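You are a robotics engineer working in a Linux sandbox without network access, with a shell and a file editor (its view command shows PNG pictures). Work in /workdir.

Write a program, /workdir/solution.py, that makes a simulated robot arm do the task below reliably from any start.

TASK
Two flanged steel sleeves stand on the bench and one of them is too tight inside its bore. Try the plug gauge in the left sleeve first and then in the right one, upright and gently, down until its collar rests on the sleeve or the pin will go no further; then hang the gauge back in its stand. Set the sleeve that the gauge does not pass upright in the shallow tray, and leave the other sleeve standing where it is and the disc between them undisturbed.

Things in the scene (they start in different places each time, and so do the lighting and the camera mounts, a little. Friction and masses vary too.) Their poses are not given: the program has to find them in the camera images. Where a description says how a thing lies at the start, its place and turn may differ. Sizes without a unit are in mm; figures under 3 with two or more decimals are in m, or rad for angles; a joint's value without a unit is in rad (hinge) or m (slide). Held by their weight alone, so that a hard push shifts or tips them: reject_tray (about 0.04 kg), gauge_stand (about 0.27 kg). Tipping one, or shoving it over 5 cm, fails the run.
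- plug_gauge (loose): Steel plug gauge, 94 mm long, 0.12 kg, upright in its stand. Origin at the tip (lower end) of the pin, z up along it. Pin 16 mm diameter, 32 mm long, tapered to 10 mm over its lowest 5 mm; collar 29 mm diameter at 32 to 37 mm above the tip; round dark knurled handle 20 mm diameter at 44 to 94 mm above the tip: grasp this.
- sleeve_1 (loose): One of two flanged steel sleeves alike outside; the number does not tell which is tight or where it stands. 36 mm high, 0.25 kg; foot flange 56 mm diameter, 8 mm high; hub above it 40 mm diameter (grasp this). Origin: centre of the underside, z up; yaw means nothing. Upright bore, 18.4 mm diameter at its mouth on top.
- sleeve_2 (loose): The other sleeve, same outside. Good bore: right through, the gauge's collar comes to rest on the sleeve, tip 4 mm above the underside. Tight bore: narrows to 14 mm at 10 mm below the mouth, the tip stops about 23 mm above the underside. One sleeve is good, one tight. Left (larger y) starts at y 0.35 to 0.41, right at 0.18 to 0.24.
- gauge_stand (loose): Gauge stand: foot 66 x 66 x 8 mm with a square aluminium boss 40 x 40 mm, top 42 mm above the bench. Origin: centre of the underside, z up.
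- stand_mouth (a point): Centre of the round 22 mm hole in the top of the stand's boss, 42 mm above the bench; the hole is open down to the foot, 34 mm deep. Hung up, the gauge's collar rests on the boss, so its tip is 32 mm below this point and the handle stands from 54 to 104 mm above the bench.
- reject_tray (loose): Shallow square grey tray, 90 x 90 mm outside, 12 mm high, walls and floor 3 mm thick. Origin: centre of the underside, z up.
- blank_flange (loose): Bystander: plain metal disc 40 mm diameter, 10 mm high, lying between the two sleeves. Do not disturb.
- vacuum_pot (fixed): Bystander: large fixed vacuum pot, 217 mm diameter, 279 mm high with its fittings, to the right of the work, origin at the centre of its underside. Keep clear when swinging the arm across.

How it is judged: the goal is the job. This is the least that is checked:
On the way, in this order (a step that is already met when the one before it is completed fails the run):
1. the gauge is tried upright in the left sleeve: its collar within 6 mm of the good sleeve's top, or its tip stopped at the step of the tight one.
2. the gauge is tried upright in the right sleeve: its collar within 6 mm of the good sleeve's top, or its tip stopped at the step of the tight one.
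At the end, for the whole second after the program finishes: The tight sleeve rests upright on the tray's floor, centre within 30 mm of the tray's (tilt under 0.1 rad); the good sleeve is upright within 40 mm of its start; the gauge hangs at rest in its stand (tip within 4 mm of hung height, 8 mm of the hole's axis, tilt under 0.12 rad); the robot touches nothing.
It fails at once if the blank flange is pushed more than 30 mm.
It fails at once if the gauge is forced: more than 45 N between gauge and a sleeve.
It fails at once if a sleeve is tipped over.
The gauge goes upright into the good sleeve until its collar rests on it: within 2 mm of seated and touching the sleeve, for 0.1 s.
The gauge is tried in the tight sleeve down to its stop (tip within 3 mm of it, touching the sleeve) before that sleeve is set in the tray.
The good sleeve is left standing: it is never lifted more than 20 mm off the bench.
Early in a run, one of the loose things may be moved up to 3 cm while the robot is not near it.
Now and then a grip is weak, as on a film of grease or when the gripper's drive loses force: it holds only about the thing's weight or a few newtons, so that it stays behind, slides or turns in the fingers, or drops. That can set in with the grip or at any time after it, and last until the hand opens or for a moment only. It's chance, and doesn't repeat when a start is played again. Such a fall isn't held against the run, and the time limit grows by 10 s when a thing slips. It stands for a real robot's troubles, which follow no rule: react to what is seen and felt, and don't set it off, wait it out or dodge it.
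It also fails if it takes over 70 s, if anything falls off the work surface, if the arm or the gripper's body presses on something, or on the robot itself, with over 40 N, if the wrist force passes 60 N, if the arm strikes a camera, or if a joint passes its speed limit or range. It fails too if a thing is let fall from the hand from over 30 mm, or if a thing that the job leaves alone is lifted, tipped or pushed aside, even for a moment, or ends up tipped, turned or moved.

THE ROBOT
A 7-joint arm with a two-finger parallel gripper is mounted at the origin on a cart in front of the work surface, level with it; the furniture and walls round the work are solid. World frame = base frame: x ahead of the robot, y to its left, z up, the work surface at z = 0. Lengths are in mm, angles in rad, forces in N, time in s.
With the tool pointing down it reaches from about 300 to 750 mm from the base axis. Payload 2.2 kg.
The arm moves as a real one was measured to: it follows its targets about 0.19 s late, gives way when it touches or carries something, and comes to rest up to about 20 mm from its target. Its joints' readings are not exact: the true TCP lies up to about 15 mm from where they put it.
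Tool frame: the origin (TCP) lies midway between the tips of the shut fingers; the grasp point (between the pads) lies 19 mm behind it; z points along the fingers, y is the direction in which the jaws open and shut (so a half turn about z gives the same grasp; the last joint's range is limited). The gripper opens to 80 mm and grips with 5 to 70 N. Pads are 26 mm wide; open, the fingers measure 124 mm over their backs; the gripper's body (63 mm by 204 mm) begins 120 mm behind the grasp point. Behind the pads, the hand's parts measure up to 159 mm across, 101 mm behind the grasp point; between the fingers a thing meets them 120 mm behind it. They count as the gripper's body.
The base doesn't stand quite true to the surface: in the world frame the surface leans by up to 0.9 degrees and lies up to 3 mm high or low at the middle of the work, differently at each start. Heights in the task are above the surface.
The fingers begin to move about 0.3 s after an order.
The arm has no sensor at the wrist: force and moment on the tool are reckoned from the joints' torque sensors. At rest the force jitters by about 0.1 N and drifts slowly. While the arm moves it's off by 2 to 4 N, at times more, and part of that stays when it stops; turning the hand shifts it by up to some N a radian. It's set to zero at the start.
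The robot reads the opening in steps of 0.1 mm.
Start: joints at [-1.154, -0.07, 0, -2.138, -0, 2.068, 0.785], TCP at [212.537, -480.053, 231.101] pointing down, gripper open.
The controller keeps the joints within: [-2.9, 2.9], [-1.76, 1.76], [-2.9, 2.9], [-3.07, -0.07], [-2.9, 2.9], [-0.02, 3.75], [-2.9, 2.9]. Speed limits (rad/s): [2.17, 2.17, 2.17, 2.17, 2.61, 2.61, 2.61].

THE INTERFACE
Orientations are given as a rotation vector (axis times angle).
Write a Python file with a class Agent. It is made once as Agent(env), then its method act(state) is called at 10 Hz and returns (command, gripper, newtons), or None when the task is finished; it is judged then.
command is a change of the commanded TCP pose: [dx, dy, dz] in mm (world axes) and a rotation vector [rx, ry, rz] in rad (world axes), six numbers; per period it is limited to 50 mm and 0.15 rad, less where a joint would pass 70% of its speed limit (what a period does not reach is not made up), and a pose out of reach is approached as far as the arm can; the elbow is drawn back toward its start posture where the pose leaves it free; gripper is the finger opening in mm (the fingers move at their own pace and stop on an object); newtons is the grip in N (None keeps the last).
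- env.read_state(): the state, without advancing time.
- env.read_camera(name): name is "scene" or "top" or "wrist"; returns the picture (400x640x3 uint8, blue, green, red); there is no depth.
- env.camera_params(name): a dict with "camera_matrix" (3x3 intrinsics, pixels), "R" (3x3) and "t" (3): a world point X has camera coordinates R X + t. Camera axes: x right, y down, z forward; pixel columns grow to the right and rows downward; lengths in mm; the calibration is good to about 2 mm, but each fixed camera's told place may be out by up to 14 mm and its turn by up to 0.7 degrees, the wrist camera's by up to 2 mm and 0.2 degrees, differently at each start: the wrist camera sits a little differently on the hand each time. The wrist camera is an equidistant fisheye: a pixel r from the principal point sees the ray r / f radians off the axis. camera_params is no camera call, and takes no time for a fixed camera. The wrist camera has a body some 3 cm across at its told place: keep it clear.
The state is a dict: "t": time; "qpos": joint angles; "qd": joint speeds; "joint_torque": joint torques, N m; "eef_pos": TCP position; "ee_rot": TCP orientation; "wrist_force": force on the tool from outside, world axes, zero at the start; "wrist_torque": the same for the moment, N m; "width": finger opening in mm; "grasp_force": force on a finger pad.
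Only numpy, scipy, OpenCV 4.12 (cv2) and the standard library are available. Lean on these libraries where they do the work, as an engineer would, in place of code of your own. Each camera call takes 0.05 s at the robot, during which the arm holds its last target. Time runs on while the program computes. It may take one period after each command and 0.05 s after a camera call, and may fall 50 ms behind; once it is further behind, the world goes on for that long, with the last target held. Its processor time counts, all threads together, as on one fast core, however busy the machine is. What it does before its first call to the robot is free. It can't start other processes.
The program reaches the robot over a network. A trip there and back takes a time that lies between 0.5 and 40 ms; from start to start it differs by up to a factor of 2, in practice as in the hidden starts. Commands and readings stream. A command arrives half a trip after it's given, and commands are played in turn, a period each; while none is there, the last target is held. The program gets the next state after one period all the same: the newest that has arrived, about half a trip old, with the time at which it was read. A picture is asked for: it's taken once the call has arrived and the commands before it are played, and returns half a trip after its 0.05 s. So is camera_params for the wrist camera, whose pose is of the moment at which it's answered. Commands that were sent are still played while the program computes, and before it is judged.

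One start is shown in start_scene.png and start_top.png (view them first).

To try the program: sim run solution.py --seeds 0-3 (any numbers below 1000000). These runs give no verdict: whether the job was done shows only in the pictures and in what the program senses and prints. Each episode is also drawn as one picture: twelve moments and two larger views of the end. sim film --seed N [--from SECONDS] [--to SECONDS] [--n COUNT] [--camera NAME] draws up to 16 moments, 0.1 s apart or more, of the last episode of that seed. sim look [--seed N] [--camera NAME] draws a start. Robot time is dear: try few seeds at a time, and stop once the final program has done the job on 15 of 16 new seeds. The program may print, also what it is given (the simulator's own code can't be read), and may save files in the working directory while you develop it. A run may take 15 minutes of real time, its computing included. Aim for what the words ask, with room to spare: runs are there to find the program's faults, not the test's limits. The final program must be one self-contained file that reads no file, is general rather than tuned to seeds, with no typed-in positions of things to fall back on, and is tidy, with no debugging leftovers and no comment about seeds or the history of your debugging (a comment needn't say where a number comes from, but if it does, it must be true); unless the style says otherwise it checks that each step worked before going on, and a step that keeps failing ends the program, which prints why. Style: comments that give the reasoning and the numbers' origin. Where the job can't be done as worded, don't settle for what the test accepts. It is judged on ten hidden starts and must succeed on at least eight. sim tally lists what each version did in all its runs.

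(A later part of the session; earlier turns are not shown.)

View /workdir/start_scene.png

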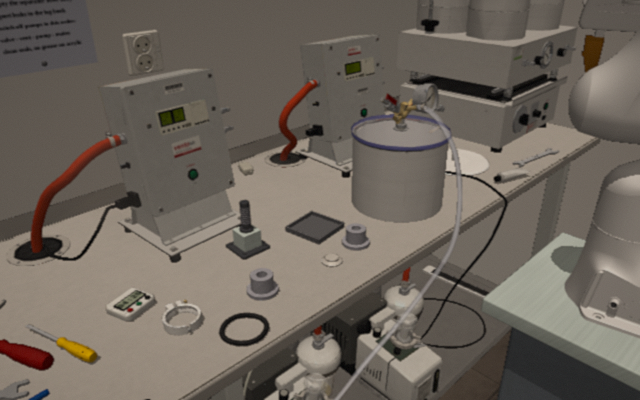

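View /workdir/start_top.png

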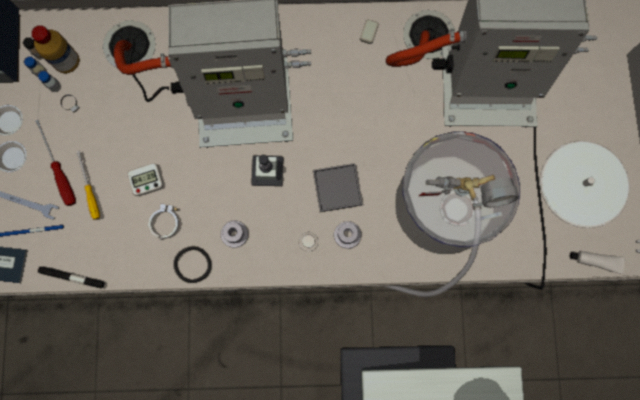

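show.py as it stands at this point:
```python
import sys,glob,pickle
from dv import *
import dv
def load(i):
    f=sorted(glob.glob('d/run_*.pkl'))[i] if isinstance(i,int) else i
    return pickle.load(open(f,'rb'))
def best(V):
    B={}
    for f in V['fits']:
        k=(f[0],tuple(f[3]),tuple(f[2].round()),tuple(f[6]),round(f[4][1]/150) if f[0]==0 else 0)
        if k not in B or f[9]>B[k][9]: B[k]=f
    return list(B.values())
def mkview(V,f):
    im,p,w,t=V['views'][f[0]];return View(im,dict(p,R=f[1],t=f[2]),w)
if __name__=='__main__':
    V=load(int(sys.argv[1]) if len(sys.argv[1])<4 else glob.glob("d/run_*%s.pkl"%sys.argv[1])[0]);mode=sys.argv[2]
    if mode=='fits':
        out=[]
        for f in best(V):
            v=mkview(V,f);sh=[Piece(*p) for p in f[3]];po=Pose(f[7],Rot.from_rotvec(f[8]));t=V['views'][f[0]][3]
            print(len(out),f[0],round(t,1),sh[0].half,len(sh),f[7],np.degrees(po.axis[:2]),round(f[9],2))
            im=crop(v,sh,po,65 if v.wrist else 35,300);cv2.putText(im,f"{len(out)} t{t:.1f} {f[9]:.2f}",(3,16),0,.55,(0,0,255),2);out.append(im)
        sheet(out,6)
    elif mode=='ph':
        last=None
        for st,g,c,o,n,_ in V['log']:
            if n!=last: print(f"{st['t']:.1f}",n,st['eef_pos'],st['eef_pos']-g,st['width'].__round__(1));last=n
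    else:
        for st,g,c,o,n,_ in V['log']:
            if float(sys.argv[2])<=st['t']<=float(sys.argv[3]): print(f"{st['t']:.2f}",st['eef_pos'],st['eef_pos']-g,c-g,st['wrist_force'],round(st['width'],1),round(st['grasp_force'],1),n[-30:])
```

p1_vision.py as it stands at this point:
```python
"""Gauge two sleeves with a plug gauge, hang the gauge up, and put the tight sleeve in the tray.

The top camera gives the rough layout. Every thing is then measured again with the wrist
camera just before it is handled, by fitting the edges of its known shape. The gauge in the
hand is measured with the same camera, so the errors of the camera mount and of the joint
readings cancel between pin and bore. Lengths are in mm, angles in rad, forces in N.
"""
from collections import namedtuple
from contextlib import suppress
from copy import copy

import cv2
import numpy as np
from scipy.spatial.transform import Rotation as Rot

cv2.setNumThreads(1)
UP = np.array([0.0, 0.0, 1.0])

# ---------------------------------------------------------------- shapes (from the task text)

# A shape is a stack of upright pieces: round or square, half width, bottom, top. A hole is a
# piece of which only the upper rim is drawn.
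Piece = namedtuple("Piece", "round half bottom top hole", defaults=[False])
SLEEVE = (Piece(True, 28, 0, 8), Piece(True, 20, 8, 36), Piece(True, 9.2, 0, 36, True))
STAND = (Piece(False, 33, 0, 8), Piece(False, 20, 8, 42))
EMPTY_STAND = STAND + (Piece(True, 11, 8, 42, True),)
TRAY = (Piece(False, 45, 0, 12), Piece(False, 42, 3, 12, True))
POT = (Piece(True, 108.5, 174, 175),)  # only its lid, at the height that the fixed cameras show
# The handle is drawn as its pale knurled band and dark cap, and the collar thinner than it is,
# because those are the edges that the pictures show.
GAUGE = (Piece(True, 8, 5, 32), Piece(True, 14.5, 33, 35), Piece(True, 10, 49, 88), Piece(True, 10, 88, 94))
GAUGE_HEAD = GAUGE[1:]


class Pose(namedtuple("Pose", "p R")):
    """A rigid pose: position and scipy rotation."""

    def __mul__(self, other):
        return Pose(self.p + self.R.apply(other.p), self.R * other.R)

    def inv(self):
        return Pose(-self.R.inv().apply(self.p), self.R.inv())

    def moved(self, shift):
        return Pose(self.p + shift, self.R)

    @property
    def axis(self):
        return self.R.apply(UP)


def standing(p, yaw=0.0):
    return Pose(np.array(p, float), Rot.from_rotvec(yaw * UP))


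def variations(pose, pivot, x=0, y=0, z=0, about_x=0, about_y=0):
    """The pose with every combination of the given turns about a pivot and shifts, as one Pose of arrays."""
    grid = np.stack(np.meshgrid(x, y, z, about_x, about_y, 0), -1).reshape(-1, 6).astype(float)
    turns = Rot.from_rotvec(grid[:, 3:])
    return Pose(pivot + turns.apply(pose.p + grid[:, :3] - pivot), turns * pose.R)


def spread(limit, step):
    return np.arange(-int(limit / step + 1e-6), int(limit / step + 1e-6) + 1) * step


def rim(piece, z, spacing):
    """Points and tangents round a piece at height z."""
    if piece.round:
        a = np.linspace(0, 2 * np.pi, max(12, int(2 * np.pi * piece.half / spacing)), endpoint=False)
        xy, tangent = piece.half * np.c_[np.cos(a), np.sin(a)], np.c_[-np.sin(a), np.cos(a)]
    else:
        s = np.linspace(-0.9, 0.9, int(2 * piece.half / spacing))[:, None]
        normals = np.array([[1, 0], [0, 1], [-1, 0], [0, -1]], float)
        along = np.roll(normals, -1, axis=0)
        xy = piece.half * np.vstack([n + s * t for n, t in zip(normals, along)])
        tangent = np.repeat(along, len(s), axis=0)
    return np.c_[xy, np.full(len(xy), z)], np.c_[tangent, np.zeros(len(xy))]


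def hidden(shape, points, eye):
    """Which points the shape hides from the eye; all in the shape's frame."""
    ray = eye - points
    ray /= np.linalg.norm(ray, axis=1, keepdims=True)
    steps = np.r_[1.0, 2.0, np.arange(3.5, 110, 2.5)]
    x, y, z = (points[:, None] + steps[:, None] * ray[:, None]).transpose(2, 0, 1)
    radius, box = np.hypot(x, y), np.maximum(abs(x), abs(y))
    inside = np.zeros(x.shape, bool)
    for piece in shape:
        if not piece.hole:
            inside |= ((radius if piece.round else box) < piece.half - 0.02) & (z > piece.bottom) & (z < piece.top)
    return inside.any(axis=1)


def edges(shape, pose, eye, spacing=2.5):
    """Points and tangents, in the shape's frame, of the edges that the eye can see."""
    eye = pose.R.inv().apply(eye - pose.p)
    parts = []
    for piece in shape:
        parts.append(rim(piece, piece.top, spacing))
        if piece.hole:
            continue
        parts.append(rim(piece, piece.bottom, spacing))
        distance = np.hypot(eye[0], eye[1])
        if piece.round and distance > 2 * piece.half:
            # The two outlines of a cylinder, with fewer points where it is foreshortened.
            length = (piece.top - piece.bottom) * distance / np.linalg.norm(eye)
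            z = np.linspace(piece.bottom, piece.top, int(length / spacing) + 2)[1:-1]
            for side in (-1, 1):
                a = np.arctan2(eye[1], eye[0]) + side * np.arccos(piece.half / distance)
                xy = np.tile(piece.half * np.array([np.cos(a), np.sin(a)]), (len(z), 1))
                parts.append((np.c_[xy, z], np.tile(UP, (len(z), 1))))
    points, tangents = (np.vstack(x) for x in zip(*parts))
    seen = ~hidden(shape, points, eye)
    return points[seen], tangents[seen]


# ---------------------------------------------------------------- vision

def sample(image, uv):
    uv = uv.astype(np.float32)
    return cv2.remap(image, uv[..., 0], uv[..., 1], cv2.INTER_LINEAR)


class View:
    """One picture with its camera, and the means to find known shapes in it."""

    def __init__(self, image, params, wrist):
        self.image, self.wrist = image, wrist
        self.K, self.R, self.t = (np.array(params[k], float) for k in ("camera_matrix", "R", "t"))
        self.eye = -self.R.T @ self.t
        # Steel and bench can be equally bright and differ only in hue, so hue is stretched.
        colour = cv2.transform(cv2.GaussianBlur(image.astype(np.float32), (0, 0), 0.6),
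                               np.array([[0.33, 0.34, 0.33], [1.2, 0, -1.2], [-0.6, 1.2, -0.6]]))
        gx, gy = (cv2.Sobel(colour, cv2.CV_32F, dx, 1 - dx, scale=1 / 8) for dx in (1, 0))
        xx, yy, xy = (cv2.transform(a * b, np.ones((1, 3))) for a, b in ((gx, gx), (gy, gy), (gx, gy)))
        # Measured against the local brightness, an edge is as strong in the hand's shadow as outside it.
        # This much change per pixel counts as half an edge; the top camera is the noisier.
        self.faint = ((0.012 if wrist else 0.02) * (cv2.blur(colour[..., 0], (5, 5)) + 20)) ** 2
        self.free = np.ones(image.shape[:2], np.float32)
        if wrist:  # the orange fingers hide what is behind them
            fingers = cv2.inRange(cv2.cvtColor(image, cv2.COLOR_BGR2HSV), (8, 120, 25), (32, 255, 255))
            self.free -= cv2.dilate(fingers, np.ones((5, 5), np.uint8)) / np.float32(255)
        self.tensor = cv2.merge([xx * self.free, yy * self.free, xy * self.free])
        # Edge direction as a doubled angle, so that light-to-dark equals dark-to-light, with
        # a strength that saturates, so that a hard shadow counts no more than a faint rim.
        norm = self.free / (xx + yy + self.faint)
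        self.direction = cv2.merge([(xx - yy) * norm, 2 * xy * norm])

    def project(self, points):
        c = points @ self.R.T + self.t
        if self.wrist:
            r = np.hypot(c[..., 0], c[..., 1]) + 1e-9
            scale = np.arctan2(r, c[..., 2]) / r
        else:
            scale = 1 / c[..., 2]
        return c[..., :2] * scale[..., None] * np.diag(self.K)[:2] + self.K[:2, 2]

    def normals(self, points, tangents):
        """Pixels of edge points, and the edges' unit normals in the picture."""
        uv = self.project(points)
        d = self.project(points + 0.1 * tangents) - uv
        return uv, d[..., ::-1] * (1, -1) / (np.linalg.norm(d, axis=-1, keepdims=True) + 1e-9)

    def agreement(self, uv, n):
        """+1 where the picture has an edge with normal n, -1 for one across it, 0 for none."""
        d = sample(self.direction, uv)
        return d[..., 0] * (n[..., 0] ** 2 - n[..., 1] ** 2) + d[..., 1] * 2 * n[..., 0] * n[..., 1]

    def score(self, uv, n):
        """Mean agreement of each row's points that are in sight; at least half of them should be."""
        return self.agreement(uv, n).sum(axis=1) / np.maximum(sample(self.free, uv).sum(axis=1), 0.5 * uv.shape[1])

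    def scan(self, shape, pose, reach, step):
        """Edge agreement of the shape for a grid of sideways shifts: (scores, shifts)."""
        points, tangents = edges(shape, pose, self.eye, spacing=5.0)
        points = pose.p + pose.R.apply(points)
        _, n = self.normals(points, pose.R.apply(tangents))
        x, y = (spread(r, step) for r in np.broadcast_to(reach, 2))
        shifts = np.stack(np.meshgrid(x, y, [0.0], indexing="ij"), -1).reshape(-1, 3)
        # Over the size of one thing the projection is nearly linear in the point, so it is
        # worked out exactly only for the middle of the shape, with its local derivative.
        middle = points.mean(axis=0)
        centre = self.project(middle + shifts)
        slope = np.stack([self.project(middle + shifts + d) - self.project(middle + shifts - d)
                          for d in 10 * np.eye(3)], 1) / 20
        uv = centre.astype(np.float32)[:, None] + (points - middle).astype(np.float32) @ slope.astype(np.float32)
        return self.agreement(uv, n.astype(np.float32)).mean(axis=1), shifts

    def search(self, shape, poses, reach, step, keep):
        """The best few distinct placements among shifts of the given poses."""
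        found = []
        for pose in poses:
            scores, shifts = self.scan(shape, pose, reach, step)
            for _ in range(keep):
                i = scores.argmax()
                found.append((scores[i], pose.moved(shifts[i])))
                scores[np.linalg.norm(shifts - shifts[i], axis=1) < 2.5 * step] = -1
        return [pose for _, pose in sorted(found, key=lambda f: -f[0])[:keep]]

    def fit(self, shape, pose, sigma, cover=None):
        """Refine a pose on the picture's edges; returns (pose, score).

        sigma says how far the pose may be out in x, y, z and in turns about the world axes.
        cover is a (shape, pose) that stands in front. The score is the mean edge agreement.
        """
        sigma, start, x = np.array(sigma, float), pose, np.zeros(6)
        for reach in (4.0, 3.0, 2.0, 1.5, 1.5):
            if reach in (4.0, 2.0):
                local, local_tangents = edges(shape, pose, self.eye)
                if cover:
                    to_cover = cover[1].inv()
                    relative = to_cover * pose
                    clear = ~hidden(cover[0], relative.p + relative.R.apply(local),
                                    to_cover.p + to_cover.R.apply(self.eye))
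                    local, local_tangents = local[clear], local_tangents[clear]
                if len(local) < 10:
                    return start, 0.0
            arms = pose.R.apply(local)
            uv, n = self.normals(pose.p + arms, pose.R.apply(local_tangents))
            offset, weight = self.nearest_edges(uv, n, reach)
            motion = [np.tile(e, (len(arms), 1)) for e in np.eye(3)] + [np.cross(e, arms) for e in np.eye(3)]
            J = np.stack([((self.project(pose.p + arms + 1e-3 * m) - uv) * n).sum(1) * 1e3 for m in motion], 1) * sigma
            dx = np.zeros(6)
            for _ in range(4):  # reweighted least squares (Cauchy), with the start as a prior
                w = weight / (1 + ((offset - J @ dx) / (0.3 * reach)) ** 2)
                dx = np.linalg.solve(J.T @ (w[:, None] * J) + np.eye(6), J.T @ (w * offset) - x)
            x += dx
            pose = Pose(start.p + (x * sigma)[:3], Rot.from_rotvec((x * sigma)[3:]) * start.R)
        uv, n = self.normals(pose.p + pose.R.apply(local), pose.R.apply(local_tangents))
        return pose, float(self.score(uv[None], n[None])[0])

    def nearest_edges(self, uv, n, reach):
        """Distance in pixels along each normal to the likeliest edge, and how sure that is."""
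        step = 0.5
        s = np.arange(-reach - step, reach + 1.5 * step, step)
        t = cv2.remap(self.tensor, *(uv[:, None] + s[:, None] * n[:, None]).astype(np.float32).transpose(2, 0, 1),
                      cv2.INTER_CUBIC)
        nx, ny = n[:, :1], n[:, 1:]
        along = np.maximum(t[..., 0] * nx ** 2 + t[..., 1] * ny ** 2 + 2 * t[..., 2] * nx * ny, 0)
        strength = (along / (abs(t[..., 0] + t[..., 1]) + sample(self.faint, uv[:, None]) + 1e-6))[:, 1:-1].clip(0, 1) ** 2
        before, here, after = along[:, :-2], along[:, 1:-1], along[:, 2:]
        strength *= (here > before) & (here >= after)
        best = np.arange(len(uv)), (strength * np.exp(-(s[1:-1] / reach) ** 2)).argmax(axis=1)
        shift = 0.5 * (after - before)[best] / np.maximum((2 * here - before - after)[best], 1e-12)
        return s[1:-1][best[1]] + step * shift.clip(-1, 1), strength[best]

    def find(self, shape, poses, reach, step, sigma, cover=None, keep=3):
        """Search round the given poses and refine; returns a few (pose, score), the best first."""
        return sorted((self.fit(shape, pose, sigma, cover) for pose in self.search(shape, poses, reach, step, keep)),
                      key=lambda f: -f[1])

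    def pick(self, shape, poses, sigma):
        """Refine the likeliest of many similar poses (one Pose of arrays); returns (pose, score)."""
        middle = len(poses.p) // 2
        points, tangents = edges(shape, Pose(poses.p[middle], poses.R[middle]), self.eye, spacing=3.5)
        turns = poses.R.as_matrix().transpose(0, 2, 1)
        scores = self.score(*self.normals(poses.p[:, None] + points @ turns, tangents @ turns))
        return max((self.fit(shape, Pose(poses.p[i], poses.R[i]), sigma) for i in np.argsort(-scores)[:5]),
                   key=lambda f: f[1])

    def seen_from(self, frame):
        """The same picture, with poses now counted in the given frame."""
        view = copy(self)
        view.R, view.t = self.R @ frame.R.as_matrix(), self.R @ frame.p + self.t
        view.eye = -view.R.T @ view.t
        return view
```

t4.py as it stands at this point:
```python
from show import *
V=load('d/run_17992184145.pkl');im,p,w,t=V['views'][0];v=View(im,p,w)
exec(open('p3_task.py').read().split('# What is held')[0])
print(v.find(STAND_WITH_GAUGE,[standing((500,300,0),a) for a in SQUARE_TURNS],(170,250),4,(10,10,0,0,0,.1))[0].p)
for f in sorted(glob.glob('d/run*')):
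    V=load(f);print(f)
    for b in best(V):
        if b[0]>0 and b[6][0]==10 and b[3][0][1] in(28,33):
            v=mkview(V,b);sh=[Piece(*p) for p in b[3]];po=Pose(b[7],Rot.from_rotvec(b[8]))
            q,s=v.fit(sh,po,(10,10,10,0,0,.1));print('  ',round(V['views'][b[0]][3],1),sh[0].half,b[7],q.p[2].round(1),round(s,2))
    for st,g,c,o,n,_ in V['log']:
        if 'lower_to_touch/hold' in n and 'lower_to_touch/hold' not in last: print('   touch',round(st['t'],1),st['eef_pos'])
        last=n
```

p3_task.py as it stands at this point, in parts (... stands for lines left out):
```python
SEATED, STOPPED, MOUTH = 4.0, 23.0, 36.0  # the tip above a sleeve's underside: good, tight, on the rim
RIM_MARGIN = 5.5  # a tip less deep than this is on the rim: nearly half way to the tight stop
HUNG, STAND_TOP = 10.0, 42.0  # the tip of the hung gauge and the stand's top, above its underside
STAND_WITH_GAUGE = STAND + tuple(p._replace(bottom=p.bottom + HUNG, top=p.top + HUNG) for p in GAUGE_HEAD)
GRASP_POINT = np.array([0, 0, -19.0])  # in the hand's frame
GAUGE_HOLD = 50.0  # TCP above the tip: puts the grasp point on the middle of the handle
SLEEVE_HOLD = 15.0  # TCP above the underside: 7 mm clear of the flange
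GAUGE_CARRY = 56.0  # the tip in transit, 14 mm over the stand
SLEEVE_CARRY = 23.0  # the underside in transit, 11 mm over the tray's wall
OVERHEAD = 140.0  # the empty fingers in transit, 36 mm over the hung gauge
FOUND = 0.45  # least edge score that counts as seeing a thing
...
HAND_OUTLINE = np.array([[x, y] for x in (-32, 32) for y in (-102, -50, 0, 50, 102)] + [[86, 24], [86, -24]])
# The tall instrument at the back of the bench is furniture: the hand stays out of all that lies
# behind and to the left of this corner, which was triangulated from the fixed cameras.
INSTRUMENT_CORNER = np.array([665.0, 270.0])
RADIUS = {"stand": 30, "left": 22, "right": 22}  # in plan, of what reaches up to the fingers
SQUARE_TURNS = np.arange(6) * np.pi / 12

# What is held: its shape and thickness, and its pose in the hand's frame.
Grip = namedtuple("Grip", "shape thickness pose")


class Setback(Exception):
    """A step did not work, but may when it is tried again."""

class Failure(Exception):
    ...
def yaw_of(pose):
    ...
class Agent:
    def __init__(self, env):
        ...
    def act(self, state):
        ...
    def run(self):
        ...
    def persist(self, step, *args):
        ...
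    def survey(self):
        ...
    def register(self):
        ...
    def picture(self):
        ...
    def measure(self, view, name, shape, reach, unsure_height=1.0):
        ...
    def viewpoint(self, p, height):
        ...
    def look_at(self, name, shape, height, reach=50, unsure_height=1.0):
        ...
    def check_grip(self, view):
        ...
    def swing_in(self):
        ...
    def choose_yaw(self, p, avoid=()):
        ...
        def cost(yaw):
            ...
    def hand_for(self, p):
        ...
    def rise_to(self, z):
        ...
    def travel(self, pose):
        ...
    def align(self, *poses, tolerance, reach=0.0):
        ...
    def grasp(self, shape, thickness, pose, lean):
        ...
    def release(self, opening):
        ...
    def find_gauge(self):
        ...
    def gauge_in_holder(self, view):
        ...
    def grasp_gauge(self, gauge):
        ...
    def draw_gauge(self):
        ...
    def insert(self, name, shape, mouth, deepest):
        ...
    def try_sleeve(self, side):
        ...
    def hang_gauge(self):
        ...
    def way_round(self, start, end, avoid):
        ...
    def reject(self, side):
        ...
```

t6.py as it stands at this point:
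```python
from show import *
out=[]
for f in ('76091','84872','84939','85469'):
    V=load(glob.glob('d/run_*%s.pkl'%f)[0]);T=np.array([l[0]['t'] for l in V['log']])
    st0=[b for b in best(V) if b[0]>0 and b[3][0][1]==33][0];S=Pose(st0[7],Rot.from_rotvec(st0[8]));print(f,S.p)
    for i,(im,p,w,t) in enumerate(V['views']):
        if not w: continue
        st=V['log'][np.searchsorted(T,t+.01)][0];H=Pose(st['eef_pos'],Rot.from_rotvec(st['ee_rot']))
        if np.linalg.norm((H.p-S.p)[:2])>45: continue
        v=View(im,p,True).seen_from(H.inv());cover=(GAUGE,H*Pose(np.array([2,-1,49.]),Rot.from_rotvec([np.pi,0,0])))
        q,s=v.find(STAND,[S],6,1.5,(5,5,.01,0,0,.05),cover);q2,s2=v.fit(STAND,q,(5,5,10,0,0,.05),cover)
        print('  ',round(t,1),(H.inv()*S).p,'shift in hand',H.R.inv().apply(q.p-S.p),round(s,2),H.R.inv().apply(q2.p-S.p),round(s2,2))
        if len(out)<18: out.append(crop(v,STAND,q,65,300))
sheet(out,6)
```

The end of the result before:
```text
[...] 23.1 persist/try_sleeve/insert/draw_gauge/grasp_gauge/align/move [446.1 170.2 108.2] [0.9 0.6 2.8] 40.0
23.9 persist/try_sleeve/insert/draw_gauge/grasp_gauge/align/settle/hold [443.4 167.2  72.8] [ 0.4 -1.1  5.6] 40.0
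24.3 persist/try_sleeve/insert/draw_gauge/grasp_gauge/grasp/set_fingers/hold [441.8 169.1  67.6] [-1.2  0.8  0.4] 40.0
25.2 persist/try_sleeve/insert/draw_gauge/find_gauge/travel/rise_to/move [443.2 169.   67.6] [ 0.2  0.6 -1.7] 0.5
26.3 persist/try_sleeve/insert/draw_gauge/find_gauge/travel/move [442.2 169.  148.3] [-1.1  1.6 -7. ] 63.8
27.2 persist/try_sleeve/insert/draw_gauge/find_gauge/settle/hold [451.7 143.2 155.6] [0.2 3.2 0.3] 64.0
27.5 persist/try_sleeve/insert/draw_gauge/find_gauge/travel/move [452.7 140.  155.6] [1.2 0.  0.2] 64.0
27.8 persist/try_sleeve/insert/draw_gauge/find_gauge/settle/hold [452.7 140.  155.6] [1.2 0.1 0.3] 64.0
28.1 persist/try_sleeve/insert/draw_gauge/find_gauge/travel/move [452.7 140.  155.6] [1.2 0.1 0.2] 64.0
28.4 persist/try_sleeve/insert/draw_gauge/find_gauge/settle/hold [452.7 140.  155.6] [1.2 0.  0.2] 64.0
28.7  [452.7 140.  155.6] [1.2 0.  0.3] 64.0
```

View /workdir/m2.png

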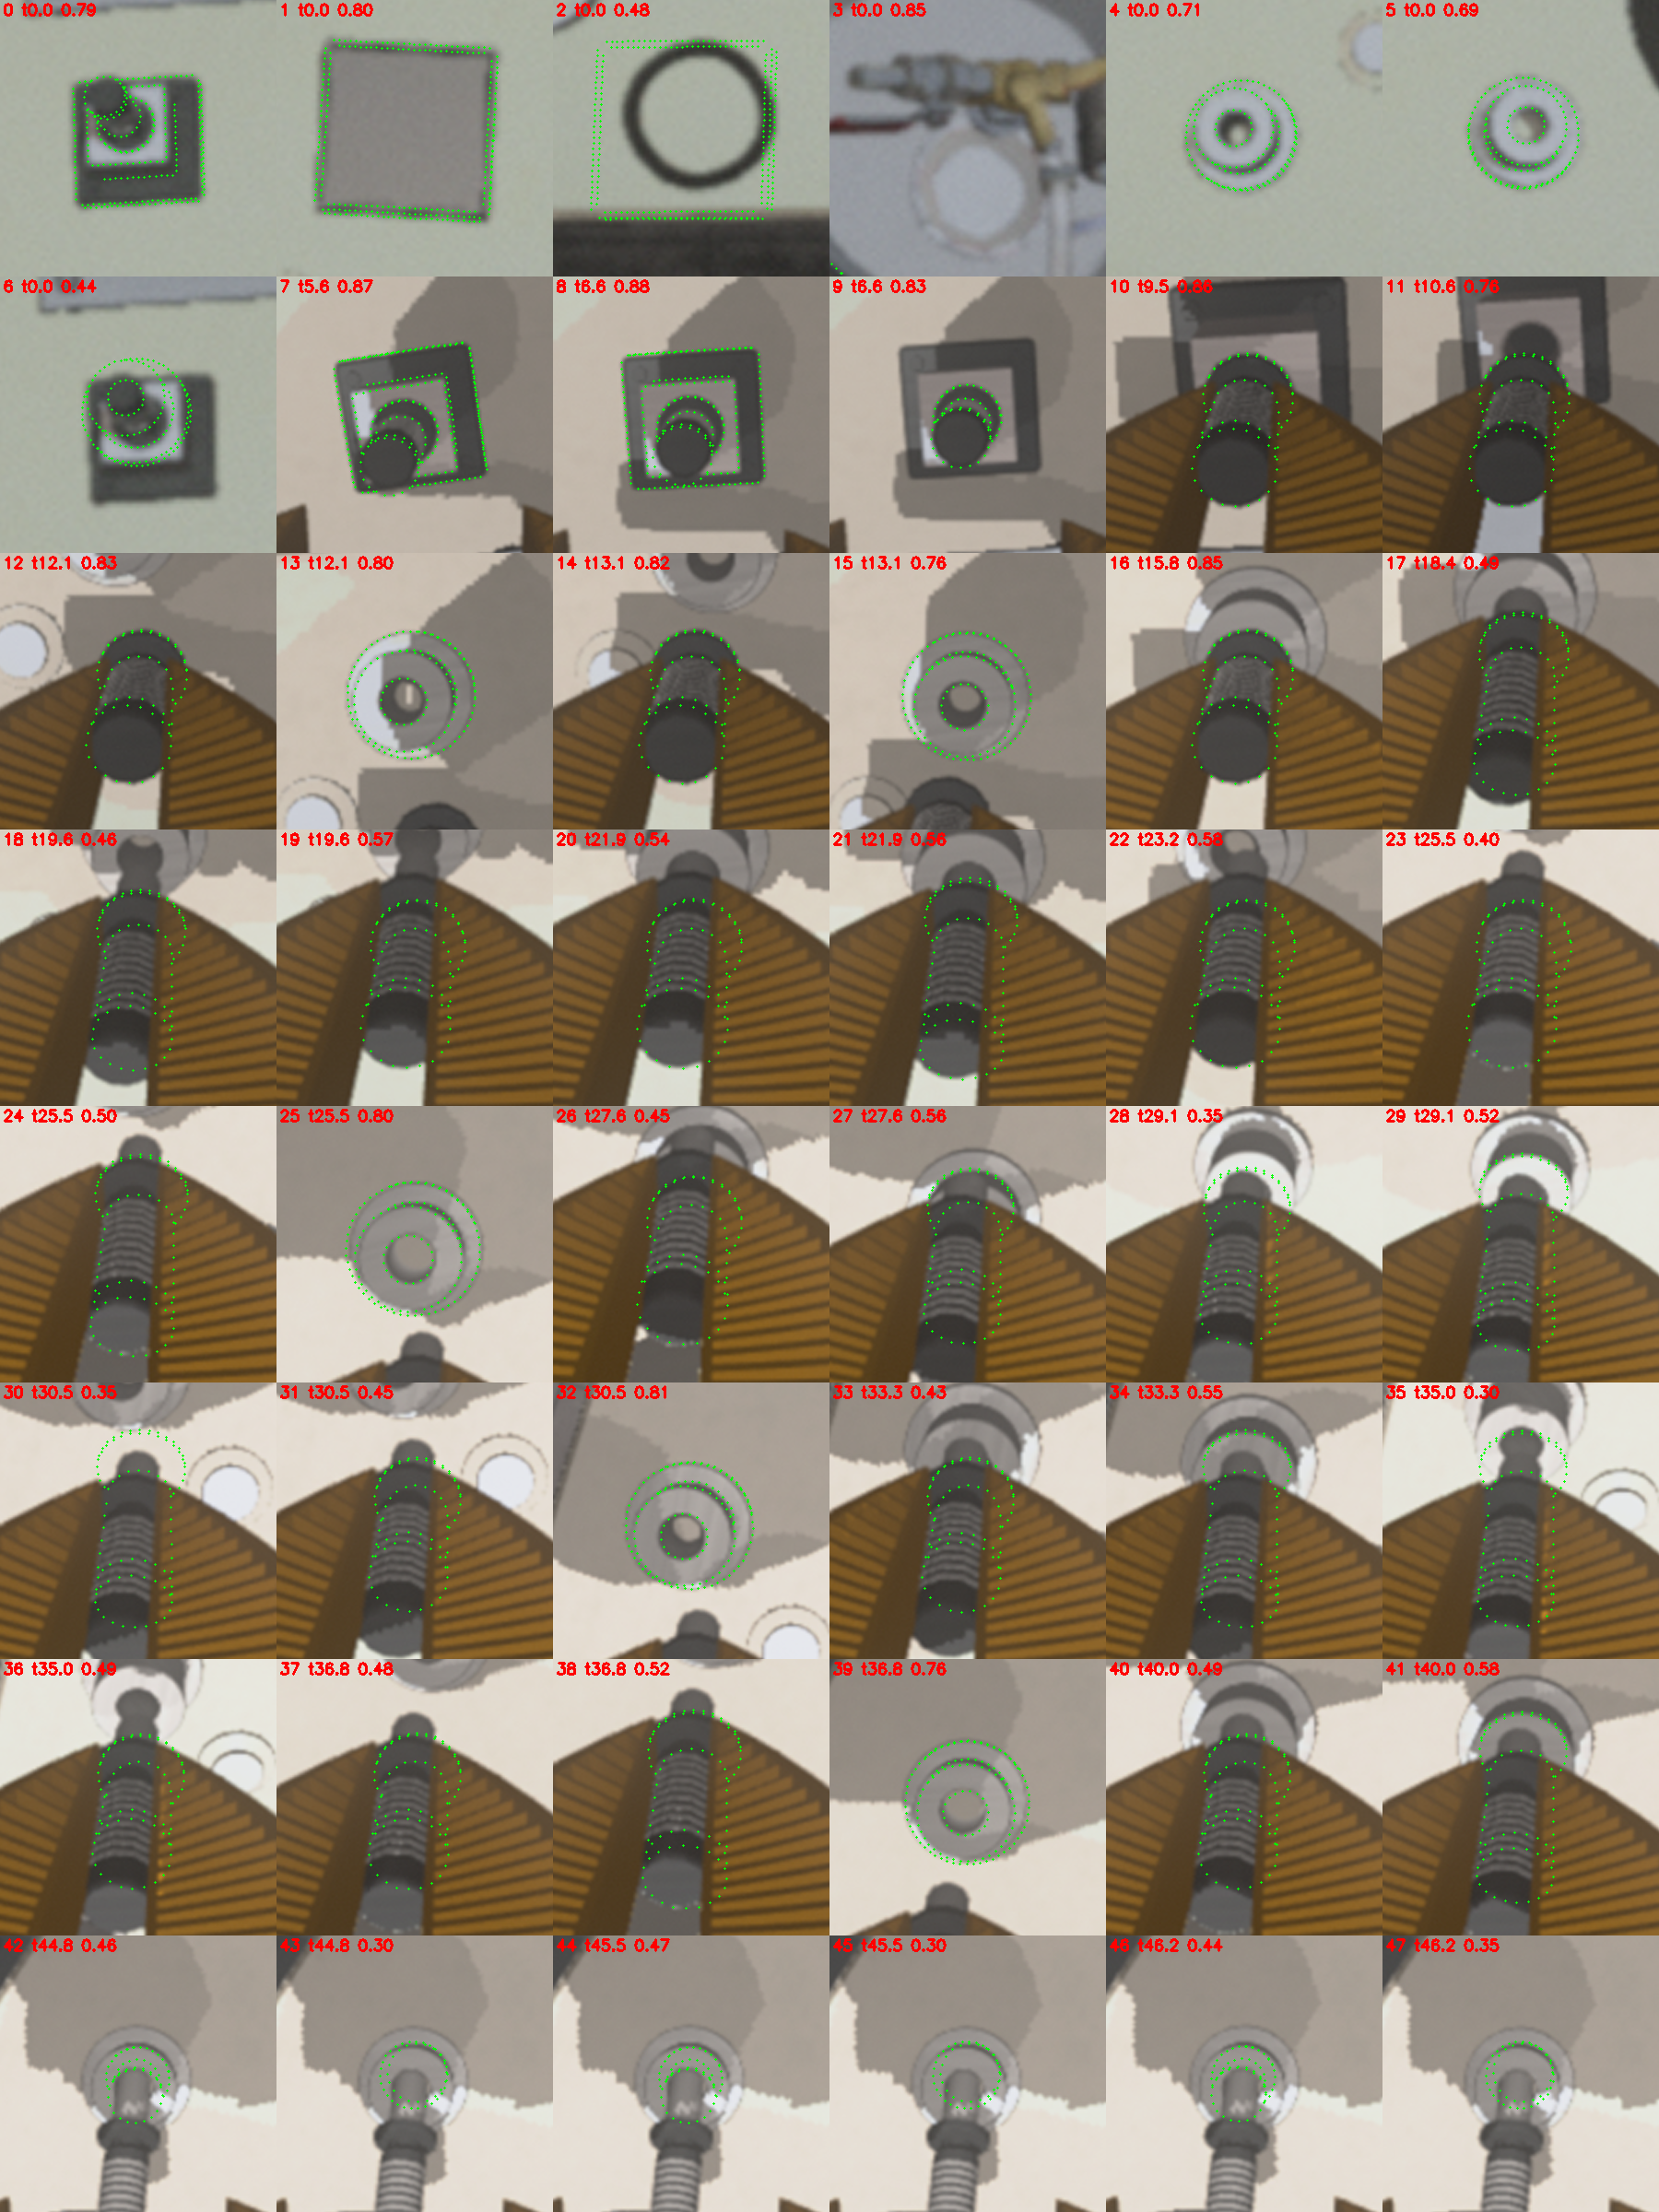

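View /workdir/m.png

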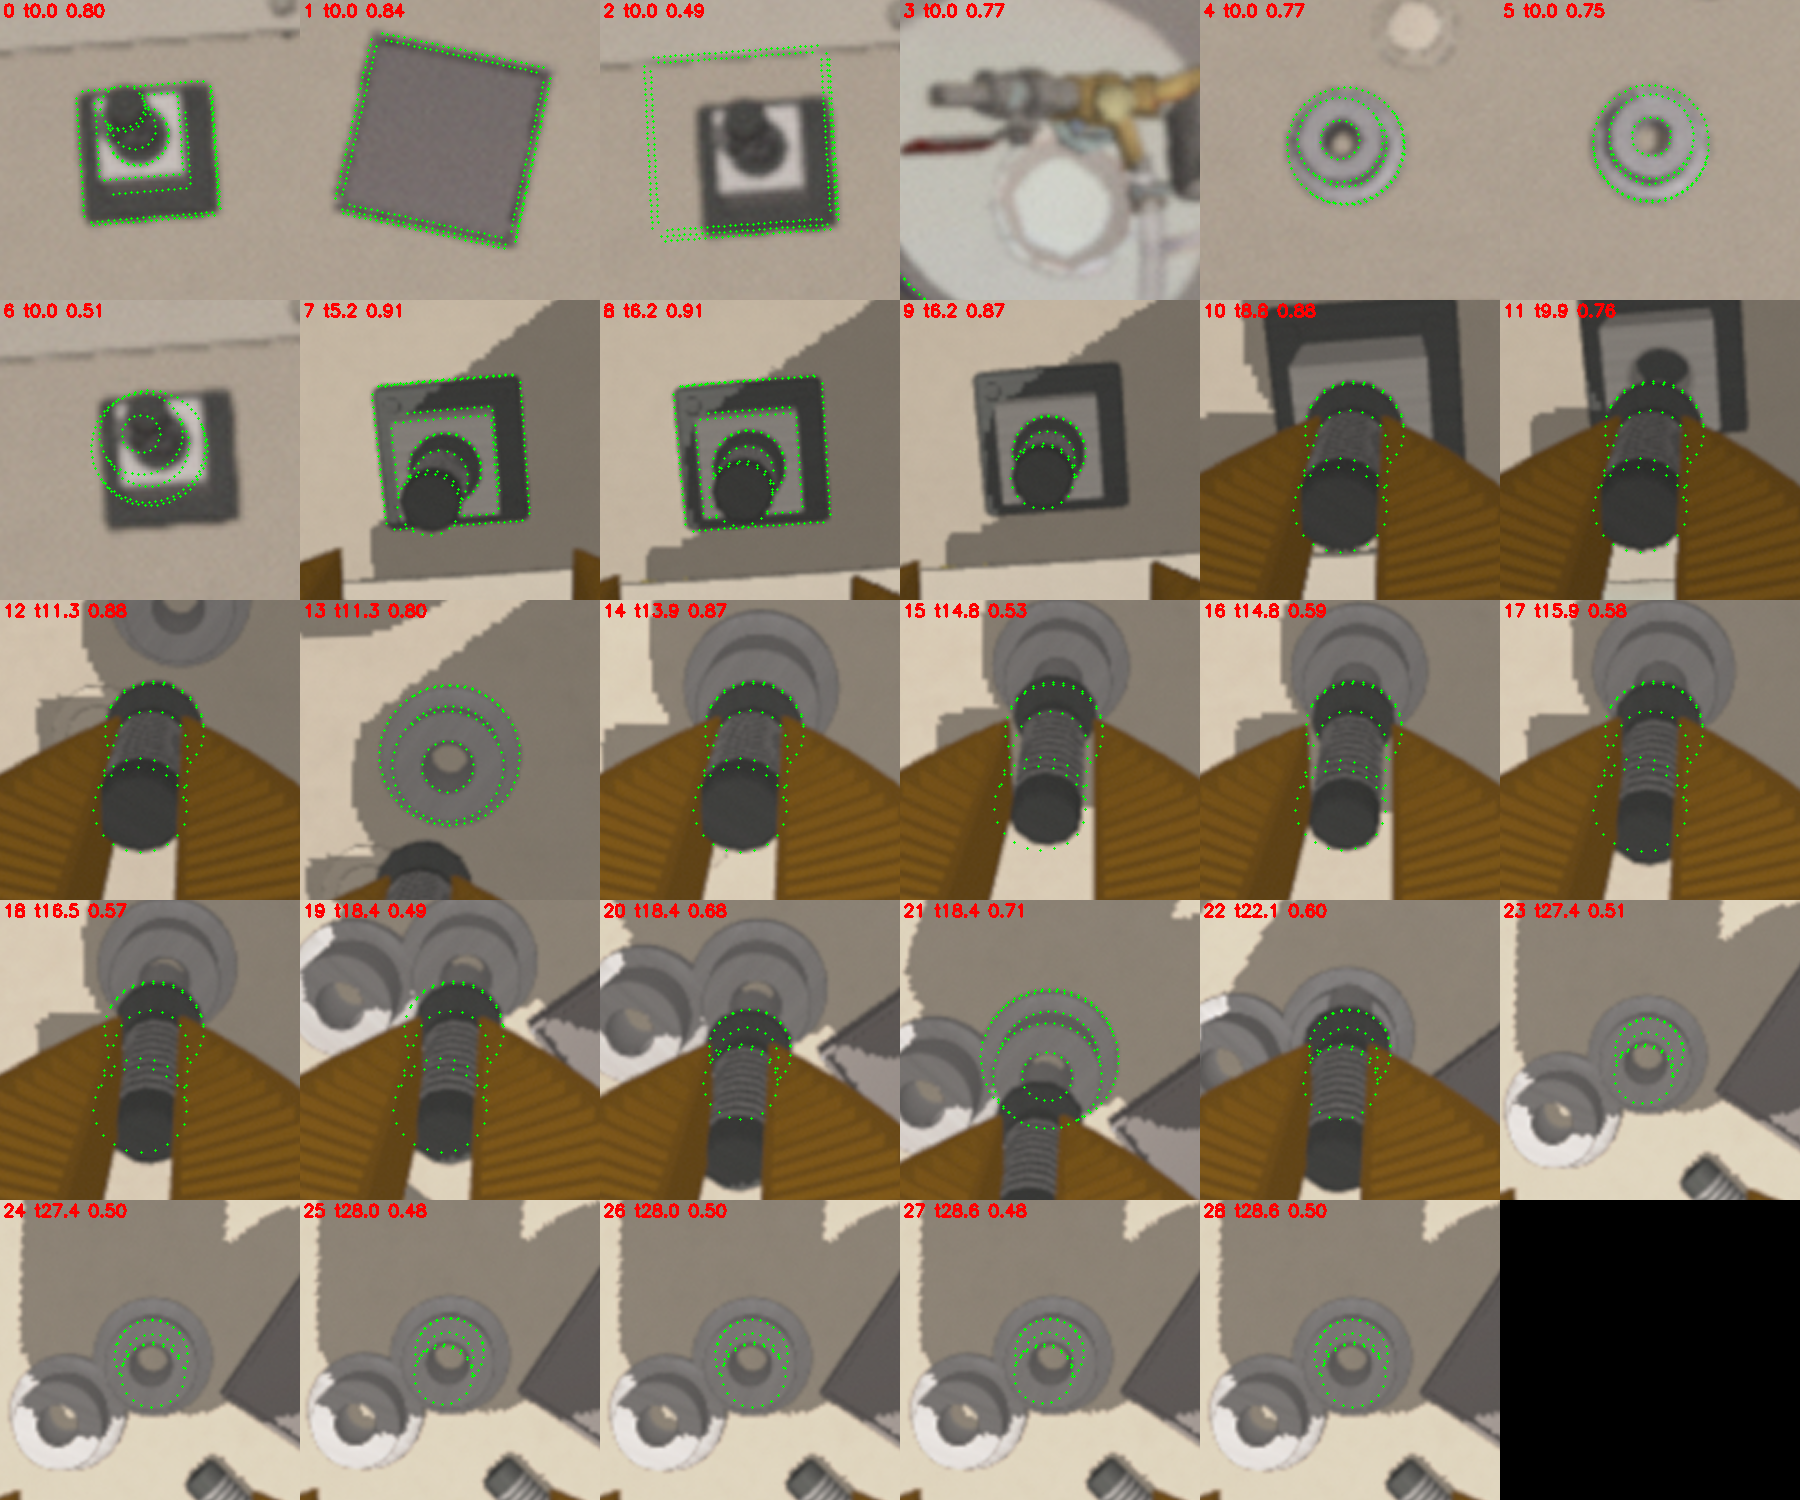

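```bash
cd /workdir; python3 - <<'E'
s=open('p1_vision.py').read()
def rep(a,b):
    global s
    assert s.count(a)==1,(a,s.count(a));s=s.replace(a,b)
def between(a,b,c):
    global s
    i=s.index(a);j=s.index(b,i);s=s[:i]+c+s[j:]
between("# A shape is a stack","class Pose",'''# A shape is a stack of upright pieces: round or square, half width, bottom, top and kind. Of a
# "hole" only the upper rim is drawn; "dark" and "pale" tell which side of an edge is the brighter.
Piece = namedtuple("Piece", "round half bottom top kind", defaults=["plain"])
SLEEVE = (Piece(True, 28, 0, 8), Piece(True, 20, 8, 36), Piece(True, 9.2, 0, 36, "hole"))
STAND = (Piece(False, 33, 0, 8), Piece(False, 20, 8, 42))
EMPTY_STAND = STAND + (Piece(True, 11, 8, 42, "hole"),)
TRAY = (Piece(False, 45, 0, 12), Piece(False, 42, 3, 12, "hole"))
POT = (Piece(True, 108.5, 174, 175),)  # only its lid, at the height that the fixed cameras show
# The handle is drawn as its pale knurled band and dark cap, and the collar thinner than it is,
# because those are the edges that the pictures show.
GAUGE = (Piece(True, 8, 5, 33, "dark"), Piece(True, 14.5, 33, 35, "dark"),
         Piece(True, 10, 49, 88, "pale"), Piece(True, 10, 88, 94, "dark"))
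GAUGE_HEAD = GAUGE[1:]


''')
rep("if not piece.hole:",'if piece.kind != "hole":')
between("def edges(","        distance = np.hypot(eye[0]",'''def edges(shape, pose, eye, spacing=2.5):
    """Points and tangents, in the shape's frame, of the edges that the eye can see.

    The tangents run anticlockwise round what is dark.
    """
    eye = pose.R.inv().apply(eye - pose.p)
    parts = []
    for piece in shape:
        if piece.kind != "pale":
            parts.append(rim(piece, piece.top, spacing))
        if piece.kind == "hole":
            continue
        points, tangents = rim(piece, piece.bottom, spacing)
        parts.append((points, -tangents if piece.kind == "pale" else tangents))
''')
rep("np.tile(UP, (len(z), 1))","np.tile(side * UP, (len(z), 1))")
rep('''        self.direction = cv2.merge([(xx - yy) * norm, 2 * xy * norm])
''','''        self.direction = cv2.merge([(xx - yy) * norm, 2 * xy * norm])
        # The direction in which it gets brighter, at a scale too coarse for the knurl's stripes.
        coarse = cv2.GaussianBlur(colour[..., 0], (0, 0), 1.2)
        gx, gy = (cv2.Sobel(coarse, cv2.CV_32F, dx, 1 - dx, scale=1 / 8) for dx in (1, 0))
        norm = self.free / np.sqrt(gx * gx + gy * gy + (0.03 * (coarse + 20)) ** 2)
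        self.brighter = cv2.merge([gx * norm, gy * norm])
''')
rep("d[..., ::-1] * (1, -1)","d[..., ::-1] * (-1, 1)")
between("    def score(self","    def scan",'''    def polarity(self, uv, n):
        """+1 where the picture gets brighter along n, -1 where it gets darker."""
        return (sample(self.brighter, uv) * n).sum(axis=-1)

    def score(self, shape, uv, n):
        """Mean agreement of each row's points that are in sight; at least half of them should be."""
        agreement = self.agreement(uv, n)
        if shape[0].kind == "dark":
            polarity = self.polarity(uv, n)
            agreement = 0.5 * (polarity + agreement * (polarity > 0))
        return agreement.sum(axis=1) / np.maximum(sample(self.free, uv).sum(axis=1), 0.5 * uv.shape[1])

''')
rep("self.score(uv[None]","self.score(shape, uv[None]")
rep("self.score(*self.normals","self.score(shape, *self.normals")
rep("self.nearest_edges(uv, n, reach)\n","self.nearest_edges(uv, n, reach, shape[0].kind == \"dark\")\n")
rep("def nearest_edges(self, uv, n, reach)","def nearest_edges(self, uv, n, reach, dark)")
between("        t = cv2.remap(self.tensor","        nx, ny",'''        lines = (uv[:, None] + s[:, None] * n[:, None]).astype(np.float32)
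        t = cv2.remap(self.tensor, lines[..., 0], lines[..., 1], cv2.INTER_CUBIC)
''')
rep("        best = np.arange","        if dark:\n            strength *= self.polarity(lines[:, 1:-1], n[:, None]).clip(0, 1)\n        best = np.arange")
between("    def pick(","    def seen_from",'''    def pick(self, shape, poses, sigma):
        """Refine the likeliest of many similar poses (one Pose of arrays); returns (pose, score)."""
        scores = np.zeros(len(poses.p))
        turns = poses.R.as_matrix().transpose(0, 2, 1)
        # Which edges show depends on the turn, so poses that are turned alike are scored together.
        _, group = np.unique(np.round(turns[:, 2, :2] / 0.12), axis=0, return_inverse=True)
        for members in (np.flatnonzero(group == g) for g in range(group.max() + 1)):
            middle = members[len(members) // 2]
            points, tangents = edges(shape, Pose(poses.p[middle], poses.R[middle]), self.eye, spacing=4.5)
            scores[members] = self.score(shape, *self.normals(poses.p[members, None] + points @ turns[members],
                                                              tangents @ turns[members]))
        return max((self.fit(shape, Pose(poses.p[i], poses.R[i]), sigma) for i in np.argsort(-scores)[:6]),
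                   key=lambda f: f[1])

''')
open('p1_vision.py','w').write(s)
E
cat > t9.py <<'E'
from show import *
import time
exec(open('p3_task.py').read().split('# What is held')[0])
out=[];D=Rot.from_rotvec([np.pi,0,0])
for f,y,idx in (('97795',-1,range(7,20)),('98841',-2.9,range(4,12)),('84939',-1.2,[3,4,5,6]),('85469',-1.6,[3,4,5,6,12]),('76091',-1,[3,8,11])):
    V=load(glob.glob('d/run_*%s.pkl'%f)[0]);print(f)
    for i in idx:
        im,p,w,t=V['views'][i];v=View(im,p,True);held=Pose(np.array([0,y,50.]),D);t0=time.time()
        q,s=v.pick(GAUGE,variations(held,GRASP_POINT,x=spread(15,1.5),z=np.arange(-18,45,3),about_y=spread(.48,.04)),(2,1,3,0,.03,0))
        print('  ',len(out),round(t,1),q.p,np.degrees(q.axis[0]).round(1),round(s,2),round(time.time()-t0,2));out.append(crop(v,GAUGE,q,65,270))
        cv2.putText(out[-1],f"{len(out)-1} {s:.2f}",(3,16),0,.55,(0,0,255),2)
sheet(out,7)
E
python3 t9.py
```

View /workdir/m.png

```text
97795
   0 15.8 [ 1.2 -2.5 39.9] 5.0 0.67 0.46
   1 18.4 [ 3.9 -1.8 41.4] -9.6 0.59 0.38
   2 19.6 [ 1.9 -1.6 33.8] -4.0 0.59 0.35
   3 21.9 [ 3.6 -1.9 41.2] -9.3 0.61 0.54
   4 23.2 [ 3.3 -1.8 41.5] -9.2 0.6 0.54
   5 25.5 [ 4.  -2.2 41.2] -9.8 0.53 0.54
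   6 27.6 [-9.7 -0.8 67.1] 12.4 0.58 0.53
   7 29.1 [ 6.3 -0.9 88.9] 2.3 0.58 0.55
   8 30.5 [ 3.8 -2.3 42.1] -9.9 0.66 0.55
   9 33.3 [ 4.  -2.3 42.4] -10.1 0.6 0.54
   10 35.0 [33.3 -0.8 62.1] -11.9 0.53 0.53
   11 36.8 [ 5.1 -1.1 31.7] -7.4 0.5 0.54
   12 40.0 [ 9.9 -0.1 49.3] 4.3 0.6 0.56
98841
   13 9.9 [ 0.9 -3.1 51.8] 1.3 0.72 0.56
   14 11.3 [ 1.4 -3.  50.3] 1.4 0.86 0.55
   15 13.9 [ 1.5 -3.  50.1] 1.3 0.86 0.54
   16 14.8 [ 4.7 -4.2 79.4] -10.0 0.81 0.41
   17 15.9 [ 5.4 -2.3 69.3] -11.1 0.82 0.43
   18 16.5 [ 3.3 -2.5 72.7] -10.8 0.78 0.32
   19 18.4 [ 2.6 -2.7 75.3] -11.0 0.78 0.4
   20 22.1 [ 6.3 -2.7 73. ] -13.3 0.8 0.55
84939
   21 7.7 [ 1.3 -1.2 49.3] 1.1 0.85 0.33
   22 8.7 [-37.2  -1.1  44.3] 24.4 0.65 0.31
   23 10.3 [ 1.4 -1.3 50.6] 0.7 0.8 0.32
   24 12.8 [ 1.7 -1.4 48.7] 1.2 0.84 0.34
85469
   25 7.9 [ 0.7 -1.6 49.3] 2.1 0.85 0.49
   26 9.0 [-37.4  -1.7  45.4] 25.0 0.68 0.49
   27 10.9 [ 0.2 -1.9 60.3] 1.2 0.87 0.5
   28 15.0 [ 0.1 -2.  60.2] 1.3 0.86 0.41
   29 25.9 [-0.1 -1.6 42.7] 3.4 0.64 0.47
76091
   30 9.7 [-1.2 -1.3 53.9] 1.4 0.72 0.57
   31 20.1 [ 0.8 -1.  48.2] 1.5 0.77 0.31
   32 27.4 [-0.2 -1.  48.2] 2.2 0.64 0.3
```

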